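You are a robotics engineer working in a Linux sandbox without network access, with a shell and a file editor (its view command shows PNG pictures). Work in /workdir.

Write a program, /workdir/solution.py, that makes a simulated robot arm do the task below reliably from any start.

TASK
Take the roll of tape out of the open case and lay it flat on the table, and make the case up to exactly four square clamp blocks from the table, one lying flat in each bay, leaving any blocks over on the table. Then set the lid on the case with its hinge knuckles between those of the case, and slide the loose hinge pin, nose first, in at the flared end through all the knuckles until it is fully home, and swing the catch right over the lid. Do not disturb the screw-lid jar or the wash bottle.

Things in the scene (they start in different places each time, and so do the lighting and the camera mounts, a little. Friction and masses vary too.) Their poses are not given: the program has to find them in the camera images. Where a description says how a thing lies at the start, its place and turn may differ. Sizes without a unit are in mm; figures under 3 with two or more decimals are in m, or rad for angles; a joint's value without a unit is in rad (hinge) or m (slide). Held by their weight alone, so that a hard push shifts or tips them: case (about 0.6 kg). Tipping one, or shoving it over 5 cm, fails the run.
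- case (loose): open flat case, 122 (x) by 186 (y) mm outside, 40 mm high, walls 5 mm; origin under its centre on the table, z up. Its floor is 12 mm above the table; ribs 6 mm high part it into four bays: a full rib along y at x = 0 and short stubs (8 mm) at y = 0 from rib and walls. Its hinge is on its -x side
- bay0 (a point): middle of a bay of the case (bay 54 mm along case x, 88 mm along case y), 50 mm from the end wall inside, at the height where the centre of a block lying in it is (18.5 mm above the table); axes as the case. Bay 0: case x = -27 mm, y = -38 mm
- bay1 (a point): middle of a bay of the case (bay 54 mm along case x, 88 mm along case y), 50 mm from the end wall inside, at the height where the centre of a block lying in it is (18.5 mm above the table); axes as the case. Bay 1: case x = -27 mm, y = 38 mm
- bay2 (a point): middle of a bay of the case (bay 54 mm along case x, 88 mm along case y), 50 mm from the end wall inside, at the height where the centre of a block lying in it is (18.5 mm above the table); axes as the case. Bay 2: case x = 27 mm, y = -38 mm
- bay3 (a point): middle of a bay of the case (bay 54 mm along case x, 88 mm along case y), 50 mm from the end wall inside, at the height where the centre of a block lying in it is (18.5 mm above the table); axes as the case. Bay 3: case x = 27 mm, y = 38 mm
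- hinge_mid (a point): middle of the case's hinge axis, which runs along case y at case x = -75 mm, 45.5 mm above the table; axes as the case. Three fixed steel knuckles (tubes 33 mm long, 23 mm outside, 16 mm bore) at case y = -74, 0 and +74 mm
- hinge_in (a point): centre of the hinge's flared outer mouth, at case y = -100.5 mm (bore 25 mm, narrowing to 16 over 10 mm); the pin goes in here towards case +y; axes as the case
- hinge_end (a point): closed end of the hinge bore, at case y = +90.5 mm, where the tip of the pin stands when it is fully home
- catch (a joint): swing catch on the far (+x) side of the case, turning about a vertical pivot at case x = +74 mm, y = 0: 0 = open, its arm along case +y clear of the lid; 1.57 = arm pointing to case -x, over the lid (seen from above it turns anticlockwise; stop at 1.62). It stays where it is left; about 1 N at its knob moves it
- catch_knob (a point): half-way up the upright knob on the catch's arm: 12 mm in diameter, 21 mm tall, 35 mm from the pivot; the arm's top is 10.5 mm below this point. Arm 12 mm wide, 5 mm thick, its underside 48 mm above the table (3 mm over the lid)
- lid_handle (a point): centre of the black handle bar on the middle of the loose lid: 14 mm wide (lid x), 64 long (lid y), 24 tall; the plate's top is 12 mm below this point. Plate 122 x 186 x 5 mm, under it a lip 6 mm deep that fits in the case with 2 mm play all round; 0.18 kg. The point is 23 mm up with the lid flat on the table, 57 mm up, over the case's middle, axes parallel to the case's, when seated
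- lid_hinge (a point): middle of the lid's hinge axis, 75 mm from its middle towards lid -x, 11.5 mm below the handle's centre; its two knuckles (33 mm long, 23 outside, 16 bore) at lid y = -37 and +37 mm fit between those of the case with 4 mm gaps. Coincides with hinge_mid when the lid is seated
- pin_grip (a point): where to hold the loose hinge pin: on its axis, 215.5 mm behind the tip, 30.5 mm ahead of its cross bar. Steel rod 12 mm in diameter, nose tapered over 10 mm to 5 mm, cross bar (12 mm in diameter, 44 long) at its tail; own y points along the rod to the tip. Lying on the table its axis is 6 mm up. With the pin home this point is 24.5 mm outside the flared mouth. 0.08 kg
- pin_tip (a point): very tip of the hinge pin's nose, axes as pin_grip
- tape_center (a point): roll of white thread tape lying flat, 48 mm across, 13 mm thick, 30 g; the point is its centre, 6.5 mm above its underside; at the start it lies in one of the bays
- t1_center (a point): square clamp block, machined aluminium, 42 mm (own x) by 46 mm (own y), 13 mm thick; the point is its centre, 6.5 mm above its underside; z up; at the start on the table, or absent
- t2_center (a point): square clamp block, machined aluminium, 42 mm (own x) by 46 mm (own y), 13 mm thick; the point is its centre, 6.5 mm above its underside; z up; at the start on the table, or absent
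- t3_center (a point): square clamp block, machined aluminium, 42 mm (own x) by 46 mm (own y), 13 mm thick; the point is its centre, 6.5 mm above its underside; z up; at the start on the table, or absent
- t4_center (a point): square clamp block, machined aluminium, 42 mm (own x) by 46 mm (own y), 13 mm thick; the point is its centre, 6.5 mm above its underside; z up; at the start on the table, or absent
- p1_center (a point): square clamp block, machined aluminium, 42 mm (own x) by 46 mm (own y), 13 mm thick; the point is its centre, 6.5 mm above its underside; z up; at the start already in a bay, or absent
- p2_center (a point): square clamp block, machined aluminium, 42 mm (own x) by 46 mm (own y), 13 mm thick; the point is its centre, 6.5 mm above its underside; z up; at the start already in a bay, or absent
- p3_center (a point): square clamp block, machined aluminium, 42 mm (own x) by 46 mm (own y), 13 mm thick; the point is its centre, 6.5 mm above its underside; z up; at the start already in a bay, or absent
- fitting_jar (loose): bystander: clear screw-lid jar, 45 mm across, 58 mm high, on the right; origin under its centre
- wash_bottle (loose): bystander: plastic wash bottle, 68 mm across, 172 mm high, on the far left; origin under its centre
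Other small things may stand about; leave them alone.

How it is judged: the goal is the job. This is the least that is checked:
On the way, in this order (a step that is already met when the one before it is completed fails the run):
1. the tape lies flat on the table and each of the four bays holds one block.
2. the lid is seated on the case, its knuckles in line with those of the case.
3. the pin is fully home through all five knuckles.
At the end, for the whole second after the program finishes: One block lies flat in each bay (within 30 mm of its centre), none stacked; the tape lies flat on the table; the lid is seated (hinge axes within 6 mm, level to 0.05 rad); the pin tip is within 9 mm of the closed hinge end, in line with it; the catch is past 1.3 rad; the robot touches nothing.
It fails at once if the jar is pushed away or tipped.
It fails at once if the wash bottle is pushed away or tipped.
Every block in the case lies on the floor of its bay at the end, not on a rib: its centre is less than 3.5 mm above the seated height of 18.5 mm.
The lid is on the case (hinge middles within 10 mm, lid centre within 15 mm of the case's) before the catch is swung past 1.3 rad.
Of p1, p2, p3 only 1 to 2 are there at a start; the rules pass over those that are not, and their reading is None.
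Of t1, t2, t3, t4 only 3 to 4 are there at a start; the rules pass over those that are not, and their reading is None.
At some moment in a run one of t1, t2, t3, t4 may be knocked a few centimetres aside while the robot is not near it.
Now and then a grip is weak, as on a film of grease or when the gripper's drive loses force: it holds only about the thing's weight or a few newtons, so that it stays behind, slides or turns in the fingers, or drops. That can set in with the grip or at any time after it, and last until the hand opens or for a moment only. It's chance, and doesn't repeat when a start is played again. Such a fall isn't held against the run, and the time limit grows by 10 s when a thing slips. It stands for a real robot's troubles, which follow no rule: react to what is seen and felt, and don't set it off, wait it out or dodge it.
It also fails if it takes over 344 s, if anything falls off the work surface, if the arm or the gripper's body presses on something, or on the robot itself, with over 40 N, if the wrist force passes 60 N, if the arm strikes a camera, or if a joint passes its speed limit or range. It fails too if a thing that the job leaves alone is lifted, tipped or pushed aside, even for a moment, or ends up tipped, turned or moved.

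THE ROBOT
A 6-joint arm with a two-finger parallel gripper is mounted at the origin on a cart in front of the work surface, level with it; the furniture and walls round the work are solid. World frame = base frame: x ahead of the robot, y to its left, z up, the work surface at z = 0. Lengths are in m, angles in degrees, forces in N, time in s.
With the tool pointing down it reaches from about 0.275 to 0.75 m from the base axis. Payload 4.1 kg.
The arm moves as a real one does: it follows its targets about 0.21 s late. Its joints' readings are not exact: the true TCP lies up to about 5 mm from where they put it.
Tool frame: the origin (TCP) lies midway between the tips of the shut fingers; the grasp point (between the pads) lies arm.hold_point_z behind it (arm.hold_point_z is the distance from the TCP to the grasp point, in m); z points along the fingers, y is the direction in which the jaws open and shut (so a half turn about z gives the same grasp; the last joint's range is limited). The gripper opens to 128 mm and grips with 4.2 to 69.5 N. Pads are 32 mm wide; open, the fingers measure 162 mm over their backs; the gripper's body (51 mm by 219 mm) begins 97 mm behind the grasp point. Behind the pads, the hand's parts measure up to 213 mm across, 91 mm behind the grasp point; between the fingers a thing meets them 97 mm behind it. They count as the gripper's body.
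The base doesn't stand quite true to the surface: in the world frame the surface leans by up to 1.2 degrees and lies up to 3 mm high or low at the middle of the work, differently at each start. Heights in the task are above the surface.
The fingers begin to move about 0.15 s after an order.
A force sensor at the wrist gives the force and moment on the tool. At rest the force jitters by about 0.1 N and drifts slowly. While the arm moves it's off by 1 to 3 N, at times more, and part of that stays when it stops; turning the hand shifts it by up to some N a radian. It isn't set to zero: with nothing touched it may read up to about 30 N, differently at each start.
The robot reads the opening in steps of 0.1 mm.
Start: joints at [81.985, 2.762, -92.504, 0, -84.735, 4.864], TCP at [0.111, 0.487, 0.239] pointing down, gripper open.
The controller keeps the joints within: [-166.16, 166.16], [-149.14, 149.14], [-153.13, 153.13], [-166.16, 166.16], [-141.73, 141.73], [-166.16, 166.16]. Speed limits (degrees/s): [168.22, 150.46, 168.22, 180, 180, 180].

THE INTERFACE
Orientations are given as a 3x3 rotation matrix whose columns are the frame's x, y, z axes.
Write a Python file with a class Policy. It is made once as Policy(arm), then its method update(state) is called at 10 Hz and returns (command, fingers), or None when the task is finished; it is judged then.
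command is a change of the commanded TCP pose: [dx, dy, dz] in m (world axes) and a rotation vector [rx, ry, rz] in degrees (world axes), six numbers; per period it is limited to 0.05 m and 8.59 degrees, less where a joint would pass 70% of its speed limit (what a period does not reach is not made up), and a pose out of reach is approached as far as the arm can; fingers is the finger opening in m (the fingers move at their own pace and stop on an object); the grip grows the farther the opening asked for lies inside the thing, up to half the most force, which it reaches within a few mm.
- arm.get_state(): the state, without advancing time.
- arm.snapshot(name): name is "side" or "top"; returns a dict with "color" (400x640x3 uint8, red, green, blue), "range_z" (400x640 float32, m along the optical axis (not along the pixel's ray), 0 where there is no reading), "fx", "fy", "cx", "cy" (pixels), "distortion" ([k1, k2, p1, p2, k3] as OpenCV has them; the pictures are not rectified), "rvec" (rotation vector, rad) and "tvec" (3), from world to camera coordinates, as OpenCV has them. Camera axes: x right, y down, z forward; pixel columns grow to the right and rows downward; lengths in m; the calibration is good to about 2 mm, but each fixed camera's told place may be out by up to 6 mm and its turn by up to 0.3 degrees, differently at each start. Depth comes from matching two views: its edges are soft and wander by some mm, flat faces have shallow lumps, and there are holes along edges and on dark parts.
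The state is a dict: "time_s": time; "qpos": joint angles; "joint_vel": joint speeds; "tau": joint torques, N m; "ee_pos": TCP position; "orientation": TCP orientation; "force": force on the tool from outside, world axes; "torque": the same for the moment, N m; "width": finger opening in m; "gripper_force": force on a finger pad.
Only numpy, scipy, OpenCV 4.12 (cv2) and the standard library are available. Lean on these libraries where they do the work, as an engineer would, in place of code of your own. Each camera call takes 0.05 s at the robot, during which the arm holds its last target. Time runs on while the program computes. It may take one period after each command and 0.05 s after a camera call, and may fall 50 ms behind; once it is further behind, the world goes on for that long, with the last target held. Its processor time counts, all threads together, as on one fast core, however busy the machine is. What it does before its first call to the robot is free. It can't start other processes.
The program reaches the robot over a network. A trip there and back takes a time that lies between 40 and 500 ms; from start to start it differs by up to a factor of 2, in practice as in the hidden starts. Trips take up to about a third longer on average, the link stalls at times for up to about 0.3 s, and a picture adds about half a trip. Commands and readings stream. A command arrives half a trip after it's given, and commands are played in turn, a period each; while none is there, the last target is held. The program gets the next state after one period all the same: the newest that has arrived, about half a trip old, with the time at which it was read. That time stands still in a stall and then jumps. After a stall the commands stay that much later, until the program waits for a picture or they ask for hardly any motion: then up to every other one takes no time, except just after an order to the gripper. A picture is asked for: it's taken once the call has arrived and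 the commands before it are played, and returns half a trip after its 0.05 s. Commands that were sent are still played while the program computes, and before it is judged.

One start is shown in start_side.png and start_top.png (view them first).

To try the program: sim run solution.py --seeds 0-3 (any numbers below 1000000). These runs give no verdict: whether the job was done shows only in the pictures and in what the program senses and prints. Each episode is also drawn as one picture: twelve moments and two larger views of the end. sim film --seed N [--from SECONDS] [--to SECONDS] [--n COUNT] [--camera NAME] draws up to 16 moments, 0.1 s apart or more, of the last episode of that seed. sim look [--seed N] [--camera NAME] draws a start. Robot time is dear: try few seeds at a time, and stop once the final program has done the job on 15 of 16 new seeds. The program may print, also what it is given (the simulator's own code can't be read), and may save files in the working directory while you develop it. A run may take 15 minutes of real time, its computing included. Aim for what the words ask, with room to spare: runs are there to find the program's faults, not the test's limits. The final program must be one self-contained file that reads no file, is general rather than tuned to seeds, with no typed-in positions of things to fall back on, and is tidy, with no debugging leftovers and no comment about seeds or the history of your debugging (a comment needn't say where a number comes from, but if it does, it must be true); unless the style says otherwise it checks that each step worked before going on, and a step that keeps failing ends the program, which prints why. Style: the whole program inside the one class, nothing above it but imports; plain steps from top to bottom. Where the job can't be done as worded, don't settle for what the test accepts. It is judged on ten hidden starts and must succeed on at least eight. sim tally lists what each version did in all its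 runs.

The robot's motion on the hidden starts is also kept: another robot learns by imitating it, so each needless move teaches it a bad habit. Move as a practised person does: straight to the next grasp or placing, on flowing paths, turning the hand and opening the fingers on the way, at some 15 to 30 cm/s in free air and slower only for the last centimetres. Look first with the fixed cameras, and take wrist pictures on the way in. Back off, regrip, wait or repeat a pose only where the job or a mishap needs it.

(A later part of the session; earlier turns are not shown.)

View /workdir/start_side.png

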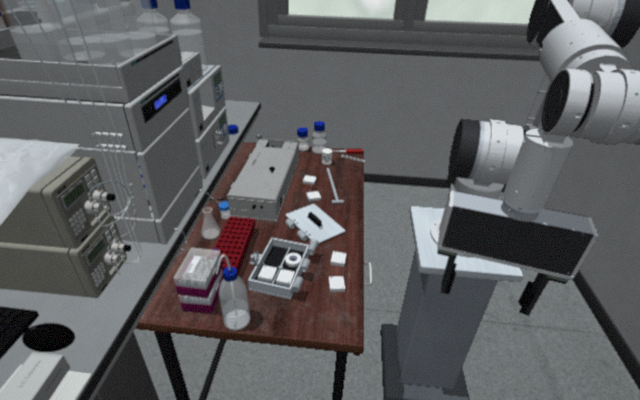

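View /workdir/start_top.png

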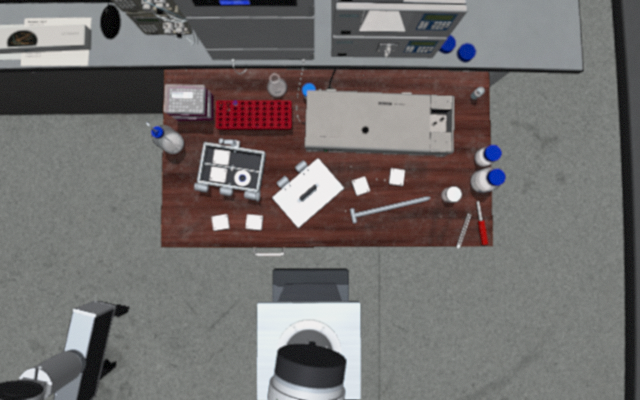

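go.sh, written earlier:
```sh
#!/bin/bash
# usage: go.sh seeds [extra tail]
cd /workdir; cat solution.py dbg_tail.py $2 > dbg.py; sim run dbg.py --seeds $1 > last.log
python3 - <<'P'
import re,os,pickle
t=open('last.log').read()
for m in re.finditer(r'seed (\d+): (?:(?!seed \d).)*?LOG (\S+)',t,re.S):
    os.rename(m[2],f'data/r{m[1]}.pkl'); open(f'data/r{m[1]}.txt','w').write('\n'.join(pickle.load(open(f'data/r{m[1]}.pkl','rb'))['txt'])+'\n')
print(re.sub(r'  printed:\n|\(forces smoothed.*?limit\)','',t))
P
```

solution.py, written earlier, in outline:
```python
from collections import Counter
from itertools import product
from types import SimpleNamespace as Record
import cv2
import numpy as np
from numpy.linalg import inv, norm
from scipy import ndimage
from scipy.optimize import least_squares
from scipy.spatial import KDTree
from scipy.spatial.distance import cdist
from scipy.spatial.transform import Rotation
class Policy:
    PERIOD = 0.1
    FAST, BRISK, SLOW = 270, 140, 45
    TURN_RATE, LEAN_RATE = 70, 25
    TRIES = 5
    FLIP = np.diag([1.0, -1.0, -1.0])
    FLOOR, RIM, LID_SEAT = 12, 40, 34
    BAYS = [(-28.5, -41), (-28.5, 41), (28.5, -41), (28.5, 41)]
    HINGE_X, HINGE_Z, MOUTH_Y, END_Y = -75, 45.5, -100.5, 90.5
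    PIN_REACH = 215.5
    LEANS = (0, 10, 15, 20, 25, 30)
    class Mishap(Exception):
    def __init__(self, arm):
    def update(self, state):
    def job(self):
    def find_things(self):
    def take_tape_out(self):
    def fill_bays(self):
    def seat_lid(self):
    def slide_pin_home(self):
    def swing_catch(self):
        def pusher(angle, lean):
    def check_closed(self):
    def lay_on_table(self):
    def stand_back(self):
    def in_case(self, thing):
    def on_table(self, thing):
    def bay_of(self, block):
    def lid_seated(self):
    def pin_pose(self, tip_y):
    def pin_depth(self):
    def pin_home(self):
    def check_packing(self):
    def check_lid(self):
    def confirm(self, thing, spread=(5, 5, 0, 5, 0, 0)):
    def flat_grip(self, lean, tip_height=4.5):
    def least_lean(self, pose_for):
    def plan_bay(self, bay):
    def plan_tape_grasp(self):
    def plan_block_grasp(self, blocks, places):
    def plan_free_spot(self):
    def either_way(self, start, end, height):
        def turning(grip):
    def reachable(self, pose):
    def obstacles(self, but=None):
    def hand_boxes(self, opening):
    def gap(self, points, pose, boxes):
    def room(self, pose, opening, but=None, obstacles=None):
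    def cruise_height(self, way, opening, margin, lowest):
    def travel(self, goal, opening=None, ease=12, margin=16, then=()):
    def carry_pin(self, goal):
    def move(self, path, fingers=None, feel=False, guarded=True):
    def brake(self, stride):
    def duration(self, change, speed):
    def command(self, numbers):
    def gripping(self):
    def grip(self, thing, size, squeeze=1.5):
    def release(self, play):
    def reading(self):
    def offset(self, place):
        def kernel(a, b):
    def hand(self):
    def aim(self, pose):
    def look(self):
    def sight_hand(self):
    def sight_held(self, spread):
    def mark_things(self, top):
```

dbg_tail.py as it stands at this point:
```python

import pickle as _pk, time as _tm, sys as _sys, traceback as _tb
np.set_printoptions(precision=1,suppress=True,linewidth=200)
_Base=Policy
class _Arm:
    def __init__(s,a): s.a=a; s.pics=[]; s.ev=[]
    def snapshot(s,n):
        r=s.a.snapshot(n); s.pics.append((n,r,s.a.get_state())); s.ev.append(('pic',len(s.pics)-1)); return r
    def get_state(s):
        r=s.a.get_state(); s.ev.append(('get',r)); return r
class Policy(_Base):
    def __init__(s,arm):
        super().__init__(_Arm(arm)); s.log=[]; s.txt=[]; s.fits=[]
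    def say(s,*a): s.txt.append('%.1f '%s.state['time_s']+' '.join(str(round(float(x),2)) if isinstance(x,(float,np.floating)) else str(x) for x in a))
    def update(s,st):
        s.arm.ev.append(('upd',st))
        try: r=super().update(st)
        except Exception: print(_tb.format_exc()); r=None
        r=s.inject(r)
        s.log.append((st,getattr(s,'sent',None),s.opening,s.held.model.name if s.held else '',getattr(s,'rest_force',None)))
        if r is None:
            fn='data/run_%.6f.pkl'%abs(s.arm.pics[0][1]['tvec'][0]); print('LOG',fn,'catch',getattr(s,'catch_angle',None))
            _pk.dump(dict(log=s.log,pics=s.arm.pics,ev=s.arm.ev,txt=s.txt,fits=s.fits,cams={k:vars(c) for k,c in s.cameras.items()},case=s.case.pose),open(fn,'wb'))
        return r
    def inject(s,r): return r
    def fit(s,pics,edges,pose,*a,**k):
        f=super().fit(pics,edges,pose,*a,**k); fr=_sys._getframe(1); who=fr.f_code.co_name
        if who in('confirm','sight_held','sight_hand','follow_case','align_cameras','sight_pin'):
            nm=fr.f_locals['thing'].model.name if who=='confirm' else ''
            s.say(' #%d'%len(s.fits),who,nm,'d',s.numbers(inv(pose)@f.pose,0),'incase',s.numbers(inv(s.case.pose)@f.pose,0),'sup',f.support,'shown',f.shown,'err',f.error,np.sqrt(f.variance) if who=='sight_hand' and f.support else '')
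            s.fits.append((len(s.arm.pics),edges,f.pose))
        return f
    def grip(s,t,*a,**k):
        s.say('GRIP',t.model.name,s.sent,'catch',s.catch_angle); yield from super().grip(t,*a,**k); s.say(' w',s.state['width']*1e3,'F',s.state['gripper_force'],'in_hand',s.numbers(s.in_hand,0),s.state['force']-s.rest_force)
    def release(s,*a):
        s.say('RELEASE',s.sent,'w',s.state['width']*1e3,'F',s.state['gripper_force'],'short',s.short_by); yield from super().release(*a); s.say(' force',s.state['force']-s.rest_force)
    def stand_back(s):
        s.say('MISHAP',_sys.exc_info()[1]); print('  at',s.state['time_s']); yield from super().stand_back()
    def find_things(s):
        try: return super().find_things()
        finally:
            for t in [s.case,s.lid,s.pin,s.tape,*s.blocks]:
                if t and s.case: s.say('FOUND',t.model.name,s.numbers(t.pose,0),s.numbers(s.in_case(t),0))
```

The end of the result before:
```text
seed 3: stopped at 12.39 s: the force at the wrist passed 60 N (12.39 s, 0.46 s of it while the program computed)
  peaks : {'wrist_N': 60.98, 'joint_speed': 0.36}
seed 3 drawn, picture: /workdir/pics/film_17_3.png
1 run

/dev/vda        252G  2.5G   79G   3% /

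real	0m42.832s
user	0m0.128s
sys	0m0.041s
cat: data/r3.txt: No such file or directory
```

```bash
cd /workdir; python3 - <<'E'
s=open('dbg_tail.py').read()
s=s.replace("class _Arm:","""class _L(list):
    f=None; pend=[]
    def __init__(s,k): s.k=k
    def append(s,x):
        super().append(None); _L.pend.append((s.k,x))
        if _L.f is None and s.k=='pics':
            fn='data/run_%.6f.pkl'%abs(x[1]['tvec'][0]); print('LOG',fn,flush=True); _L.f=open(fn,'wb')
        if _L.f:
            for p in _L.pend: _pk.dump(p,_L.f)
            _L.pend=[]; _L.f.flush()
class _Arm:""").replace("s.pics=[]; s.ev=[]","s.pics=_L('pics'); s.ev=_L('ev')").replace("s.log=[]; s.txt=[]; s.fits=[]","s.log=_L('log'); s.txt=_L('txt'); s.fits=_L('fits'); s.misc=_L('misc')")
a=s.index("        if r is None:"); b=s.index("        return r\n    def inject")
s=s[:a]+s[b:]
s+="            s.misc.append(dict(cams={k:{a:b for a,b in vars(c).items() if a not in('rays','bare')} for k,c in s.cameras.items()},case=s.case.pose))\n"
open('dbg_tail.py','w').write(s)
s=open('go.sh').read().replace("pickle.load(open(f'data/r{m[1]}.pkl','rb'))","load(m[1])").replace("import re,os,pickle","import re,os\nfrom ld import load")
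open('go.sh','w').write(s)
open('ld.py','w').write('''import pickle,collections
def load(n):
    d=collections.defaultdict(list); f=open(f'/workdir/data/r{n}.pkl','rb')
    try:
        while 1: k,x=pickle.load(f); d[k].append(x)
    except EOFError: return d
''')
open('tr.py','w').write('''import sys,numpy as np
from ld import load
from solution import Policy
np.set_printoptions(precision=1,suppress=True,linewidth=200)
d=load(sys.argv[1]); a,b=map(float,sys.argv[2:4]); T=np.linalg.inv(d['misc'][0]['cams']['top']['table'])
for st,sent,op,held,f0 in d['log'][::int(sys.argv[4]) if len(sys.argv)>4 else 1]:
    if a<=st['time_s']<=b: print('%.2f'%st['time_s'],sent[:4],Policy.apply(T,st['ee_pos']*1e3),'F',st['force']-f0,'%.1f %.1f %.1f'%(op,st['width']*1e3,st['gripper_force']),held)
''')
E
./go.sh 3; cat data/r3.txt; python3 tr.py 3 3 13
```

```text
seed 3: stopped at 12.39 s: the force at the wrist passed 60 N (12.39 s, 0.47 s of it while the program computed)
  peaks : {'wrist_N': 60.66, 'joint_speed': 0.36}
    LOG data/run_0.013178.pkl
seed 3 drawn, picture: /workdir/pics/film_18_3.png
1 run

0.0  #0 align_cameras  d [ 0.3 10.2  0.  -0.3  0.   0. ] incase [ 0.3 10.2  0.  -0.3  0.   0. ] sup 0.96 shown 0.96 err 0.26 
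0.0  #1 sight_hand  d [-7.6 -5.5  7.3  0.4  0.   0. ] incase [-423.5  286.3  247.9   75.7    0.9    0.4] sup 0.87 shown 1.14 err 0.35 [0.2 0.2 0.2]
0.0 FOUND case [551.6 206.    0.    1.8   0.    0. ] [0. 0. 0. 0. 0. 0.]
0.0 FOUND lid [520.  -21.2   0.  -10.7   0.    0. ] [ -38.7 -226.2    0.   -12.5    0.     0. ]
0.0 FOUND pin [ 445.9 -353.5    6.     4.7    0.     0. ] [-123.3 -555.9    6.     2.9    0.     0. ]
0.0 FOUND tape [525.  241.2  12.   -1.    0.    0. ] [-25.5  36.   12.   -2.9   0.    0. ]
0.0 FOUND block [ 540.3 -312.1    0.    -3.3    0.     0. ] [ -27.6 -517.5    0.    -5.1    0.     0. ]
0.0 FOUND block [409.4 284.5  -1.6  -8.8   7.6  -6. ] [-139.6   82.9   -1.6  -10.6    7.6   -6. ]
0.0 FOUND block [ 537.1 -202.6    0.   105.9    0.     0. ] [ -27.4 -408.     0.   104.     0.     0. ]
0.0 FOUND block [409.7 153.1   0.  105.2   0.    0. ] [-143.5  -48.4    0.   103.4    0.     0. ]
0.0 FOUND block [580.3 168.3  12.    1.5   0.    0. ] [ 27.5 -38.6  12.   -0.3   0.    0. ]
4.7  #2 sight_hand  d [-2.9  1.5  0.6 -0.2  0.   0. ] incase [-28.3  38.   63.2  -0.2   0.   -0.1] sup 0.84 shown 0.34 err 0.3 [0.4 0.7 1.2]
4.7  #3 follow_case  d [ 0.  -0.2  0.   0.1  0.   0. ] incase [ 0.  -0.2  0.   0.1  0.   0. ] sup 0.89 shown 1.69 err 0.28 
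5.9 GRIP tape [524.3 248.1  10.    1.8   0.    0. ] catch 11
6.8  #4 sight_hand  d [ 0.3 -0.7 -0.7 -0.3  0.   0. ] incase [-24.9  35.3  17.1  -0.3  -0.   -0. ] sup 0.88 shown 0.32 err 0.26 [0.4 0.7 1.3]
6.8  #5 follow_case  d [ 0.  -0.1  0.   0.1  0.   0. ] incase [ 0.  -0.1  0.   0.1  0.   0. ] sup 0.88 shown 1.65 err 0.29 
6.8  w 46.68 F 7.51 in_hand [-0.2  0.  -5.2 -2.9  0.   0. ] [-0.1  0.7  6.9]
9.1 RELEASE [468.8 370.9  -1.    1.8   0.    0. ] w 46.68 F 7.32 short 0
10.0  #6 sight_hand  d [ 0.5 -0.6  0.2 -0.1  0.   0. ] incase [-75.8 159.2   6.3  -0.1  -0.    0. ] sup 0.99 shown 0.32 err 0.22 [0.3 0.7 1. ]
10.0  #7 follow_case  d [-0.  -0.1  0.  -0.   0.   0. ] incase [-0.  -0.1  0.  -0.   0.   0. ] sup 0.95 shown 1.35 err 0.25 
10.0  force [0. 0. 0.]
12.2 GRIP block [407.2 291.7  -4.4  -8.8   7.6  -6. ] catch 11
3.00 [488.6 268.6  91.2   7.9] [374.3 335.1 138.2] F [-0.7 -0.4 -1.2] 58.0 58.0 0.0 
3.10 [505.4 258.8  81.4   4.8] [396.3 322.2 129.5] F [-1.7 -0.5 -0.6] 58.0 58.0 0.0 
3.21 [515.9 252.7  71.6   2.8] [420.1 308.3 120.1] F [-0.4 -1.1 -0.2] 58.0 58.0 0.0 
3.29 [520.4 250.   63.3   2. ] [438.3 297.5 112.8] F [-0.4 -0.8 -1.2] 58.0 58.0 0.0 
3.40 [521.3 249.5  58.    1.8] [461.9 283.7 103.3] F [-0.7 -1.  -0.6] 58.0 58.0 0.0 
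3.51 [521.3 249.5  55.7   1.8] [483.9 270.8  93.3] F [-0.  -0.1  0.3] 58.0 58.0 0.0 
3.60 [521.3 249.5  55.1   1.8] [499.4 261.6  84.3] F [ 0.2 -0.6 -0. ] 58.0 58.0 0.0 
3.70 [521.3 249.5  55.    1.8] [510.9 254.5  74.3] F [ 1.  -0.7 -0.6] 58.0 58.0 0.0 
3.80 [521.3 249.5  55.    1.8] [516.6 251.1  65.7] F [ 0.7  0.  -1. ] 58.0 58.0 0.0 
3.90 [521.4 250.   55.5   1.8] [518.6 250.3  60.2] F [ 0.8 -0.1 -0.6] 58.0 58.0 0.0 
4.75 [521.5 250.   54.6   1.8] [521.4 250.   55.6] F [ 0.  -0.1  0. ] 58.0 58.0 0.0 
4.85 [521.7 249.8  51.8   1.8] [521.4 250.   55.6] F [-0.1  0.1 -0.1] 58.0 58.0 0.0 
4.94 [522.2 249.5  46.6   1.8] [521.4 250.   55.6] F [-0.1  0.1 -0.1] 58.0 58.0 0.0 
5.05 [522.8 249.1  39.6   1.8] [521.4 250.   55.5] F [ 0.   0.  -0.2] 58.0 58.0 0.0 
5.15 [523.4 248.7  32.    1.8] [521.6 250.   55.3] F [ 0.2  0.  -0.3] 58.0 58.0 0.0 
5.25 [523.9 248.4  25.1   1.8] [522.2 250.2  54.6] F [ 0.3  0.1 -0.2] 58.0 58.0 0.0 
5.35 [524.2 248.2  19.2   1.8] [522.8 250.3  52.1] F [ 0.8  0.1 -0. ] 58.0 58.0 0.0 
5.44 [524.3 248.2  14.8   1.8] [523.  249.9  47.5] F [0.8 0.1 0.3] 58.0 58.0 0.0 
5.55 [524.3 248.1  11.9   1.8] [523.  249.2  40. ] F [ 1.  -0.2 -0.5] 58.0 58.0 0.0 
5.64 [524.3 248.1  10.5   1.8] [523.  248.5  33. ] F [ 0.6 -0.3 -0.3] 58.0 58.0 0.0 
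5.74 [524.3 248.1  10.    1.8] [523.3 248.1  25.9] F [ 0.3  0.3 -0.1] 58.0 58.0 0.0 
5.85 [524.3 248.1  10.    1.8] [523.7 247.9  19.7] F [ 0.3 -0.1 -0.7] 58.0 58.0 0.0 
5.94 [524.3 248.1  10.    1.8] [523.9 247.9  15.8] F [ 0.7  0.3 -0.7] 46.5 58.0 0.0 
6.04 [524.3 248.1  10.2   1.8] [524.1 247.9  13. ] F [ 0.2  0.2 -0.3] 46.5 58.0 0.0 tape
6.91 [524.3 248.1  11.8   1.8] [524.6 248.2  10.3] F [-0.1  0.4  7. ] 46.5 46.7 7.5 tape
7.01 [524.3 248.1  16.7   1.8] [524.6 248.2  10.3] F [-0.2  0.5  6.9] 46.5 46.7 7.5 tape
7.11 [524.3 248.1  25.8   1.8] [524.6 248.2  10.3] F [-0.2  0.5  6.9] 46.5 46.7 7.5 tape
7.21 [524.3 248.2  38.1   1.8] [524.6 248.2  10.3] F [-0.2  0.5  7. ] 46.5 46.7 7.5 tape
7.29 [523.5 249.8  51.    1.8] [524.6 248.2  10.3] F [-0.1  0.5  6.5] 46.5 46.7 7.5 tape
7.41 [520.7 256.1  61.4   1.8] [523.3 247.5  11.2] F [ 0.3  0.2 -1.6] 46.5 46.7 7.3 tape
7.50 [514.6 269.5  67.8   1.8] [522.5 247.   15.2] F [ 1.1 -0.2 -1.4] 46.5 46.7 7.3 tape
7.59 [505.6 289.5  70.4   1.8] [523.  247.3  23.5] F [ 0.4  0.  -1.2] 46.5 46.7 7.3 tape
7.70 [494.9 313.1  70.8   1.8] [524.5 248.1  36.8] F [ 0.5 -0.7 -0.9] 46.5 46.7 7.3 tape
7.80 [484.5 336.   69.9   1.8] [524.5 250.5  49.3] F [ 0.6 -1.9 -0.2] 46.5 46.7 7.3 tape
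7.91 [476.2 354.3  66.3   1.8] [521.6 258.   60.4] F [ 0.5 -1.1  0.1] 46.5 46.7 7.3 tape
8.00 [471.2 365.4  58.6   1.8] [516.1 269.8  66.3] F [ 0.6 -1.1 -0.2] 46.5 46.7 7.3 tape
8.10 [469.1 370.   47.2   1.8] [507.4 288.1  69.5] F [ 0.9 -0.6 -0.3] 46.5 46.7 7.3 tape
8.20 [468.8 370.8  34.1   1.8] [497.2 309.9  70.8] F [-0.5 -0.6 -0.6] 46.5 46.7 7.3 tape
8.30 [468.8 370.9  21.9   1.8] [487.3 331.8  70.2] F [-0.3  0.7  0.9] 46.5 46.7 7.3 tape
8.40 [468.8 370.9  12.3   1.8] [478.6 350.1  66.9] F [-0.4 -0.5  0.4] 46.5 46.7 7.3 tape
8.51 [468.8 370.9   5.8   1.8] [473.1 363.1  59. ] F [ 0.6  0.9 -0.1] 46.5 46.7 7.3 tape
8.59 [468.8 370.9   1.9   1.8] [470.9 367.8  50. ] F [0.4 0.7 0. ] 46.5 46.7 7.3 tape
8.71 [468.8 370.9  -0.1   1.8] [469.5 369.2  35.2] F [ 0.5  0.5 -0.9] 46.5 46.7 7.3 tape
8.80 [468.8 370.9  -0.9   1.8] [468.7 368.9  23.9] F [ 0.1  0.  -1. ] 46.5 46.7 7.3 tape
8.89 [468.8 370.9  -1.    1.8] [468.5 368.9  14.9] F [ 0.7 -0.1 -1.3] 46.5 46.7 7.3 tape
8.99 [468.8 370.9  -1.    1.8] [468.6 369.4   8.1] F [ 0.9 -0.3 -1. ] 46.5 46.7 7.3 tape
9.09 [468.8 370.9  -1.    1.8] [468.9 370.2   4. ] F [ 0.5  0.1 -1. ] 58.7 46.7 7.3 
9.21 [468.8 370.9  -0.9   1.8] [469.1 370.8   1.5] F [-0.2 -0.1 -0.4] 58.7 46.7 7.3 
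10.07 [468.8 370.9   0.7   1.8] [468.8 370.9  -1.1] F [0.1 0.  0. ] 58.7 58.7 0.0 
10.18 [468.8 370.8   5.7   1.8] [468.8 370.8  -1.1] F [ 0.1 -0.   0.1] 58.7 58.7 0.0 
10.26 [468.8 370.8  14.7   1.8] [468.8 370.8  -1.1] F [ 0.1 -0.2  0.2] 58.7 58.7 0.0 
10.38 [468.8 370.8  27.1   1.8] [468.8 370.8  -1.1] F [ 0.1 -0.2  0. ] 58.7 58.7 0.0 
10.47 [468.6 370.4  40.7   1.8] [468.7 370.8  -1.1] F [ 0.1 -0.1 -0.2] 58.7 58.7 0.0 
10.57 [466.4 367.6  52.8   1.4] [467.8 369.9   0.2] F [-0.1  0.1 -0.8] 58.7 58.7 0.0 
10.68 [460.4 359.8  61.4   0.3] [467.5 369.5   5.2] F [-0.4 -0.3 -1.5] 70.0 58.7 0.0 
10.78 [449.6 345.9  66.   -1.5] [468.1 370.1  14.8] F [-0.2  0.1 -1.2] 70.0 58.7 0.0 
10.88 [435.6 328.1  67.   -3.9] [469.1 370.8  27.1] F [ 0.2 -0.  -0.5] 70.0 58.7 0.0 
10.96 [422.4 311.1  64.9  -6.2] [469.3 370.9  37.8] F [ 0.1  0.3 -0.1] 70.0 58.7 0.0 
11.07 [413.2 299.3  59.   -7.8] [467.9 369.2  50.5] F [ 0.9  1.1 -0.4] 70.0 60.3 0.0 
11.17 [408.6 293.4  49.   -8.6] [462.5 362.3  59. ] F [ 0.5  1.2 -0.2] 70.0 68.6 0.0 
11.28 [407.3 291.8  36.3  -8.8] [452.1 348.7  64.6] F [ 0.8  1.  -0.4] 70.0 69.8 0.0 
11.37 [407.2 291.7  23.4  -8.8] [440.  333.2  66.8] F [0.8 0.3 0.9] 70.0 70.0 0.0 
11.47 [407.2 291.7  12.6  -8.8] [425.8 315.4  66.5] F [-1.4 -0.7 -0.1] 70.0 70.0 0.0 
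11.57 [407.2 291.7   4.8  -8.8] [416.8 304.5  63.1] F [-1.4 -0.1  0.6] 70.0 70.0 0.0 
11.67 [407.2 291.7  -0.1  -8.8] [411.4 298.   55.2] F [-0.4 -1.  -0. ] 70.0 70.0 0.0 
11.77 [407.2 291.7  -2.8  -8.8] [409.2 295.   43.6] F [-0.5 -0.8  0.1] 70.0 70.0 0.0 
11.87 [407.2 291.7  -4.1  -8.8] [408.2 293.8  30.5] F [ 1.1  0.1 -0.8] 70.0 70.0 0.0 
11.97 [407.2 291.7  -4.4  -8.8] [407.5 292.9  17. ] F [-0. -0. -1.] 70.0 70.0 0.0 
12.07 [407.2 291.7  -4.4  -8.8] [406.8 292.    7.1] F [ 0.3 -0.7 -1.1] 70.0 70.0 0.0 
12.17 [407.2 291.7  -4.4  -8.8] [406.6 291.5   1.4] F [ 0.2 -0.2 -0.5] 44.5 70.0 0.0
```

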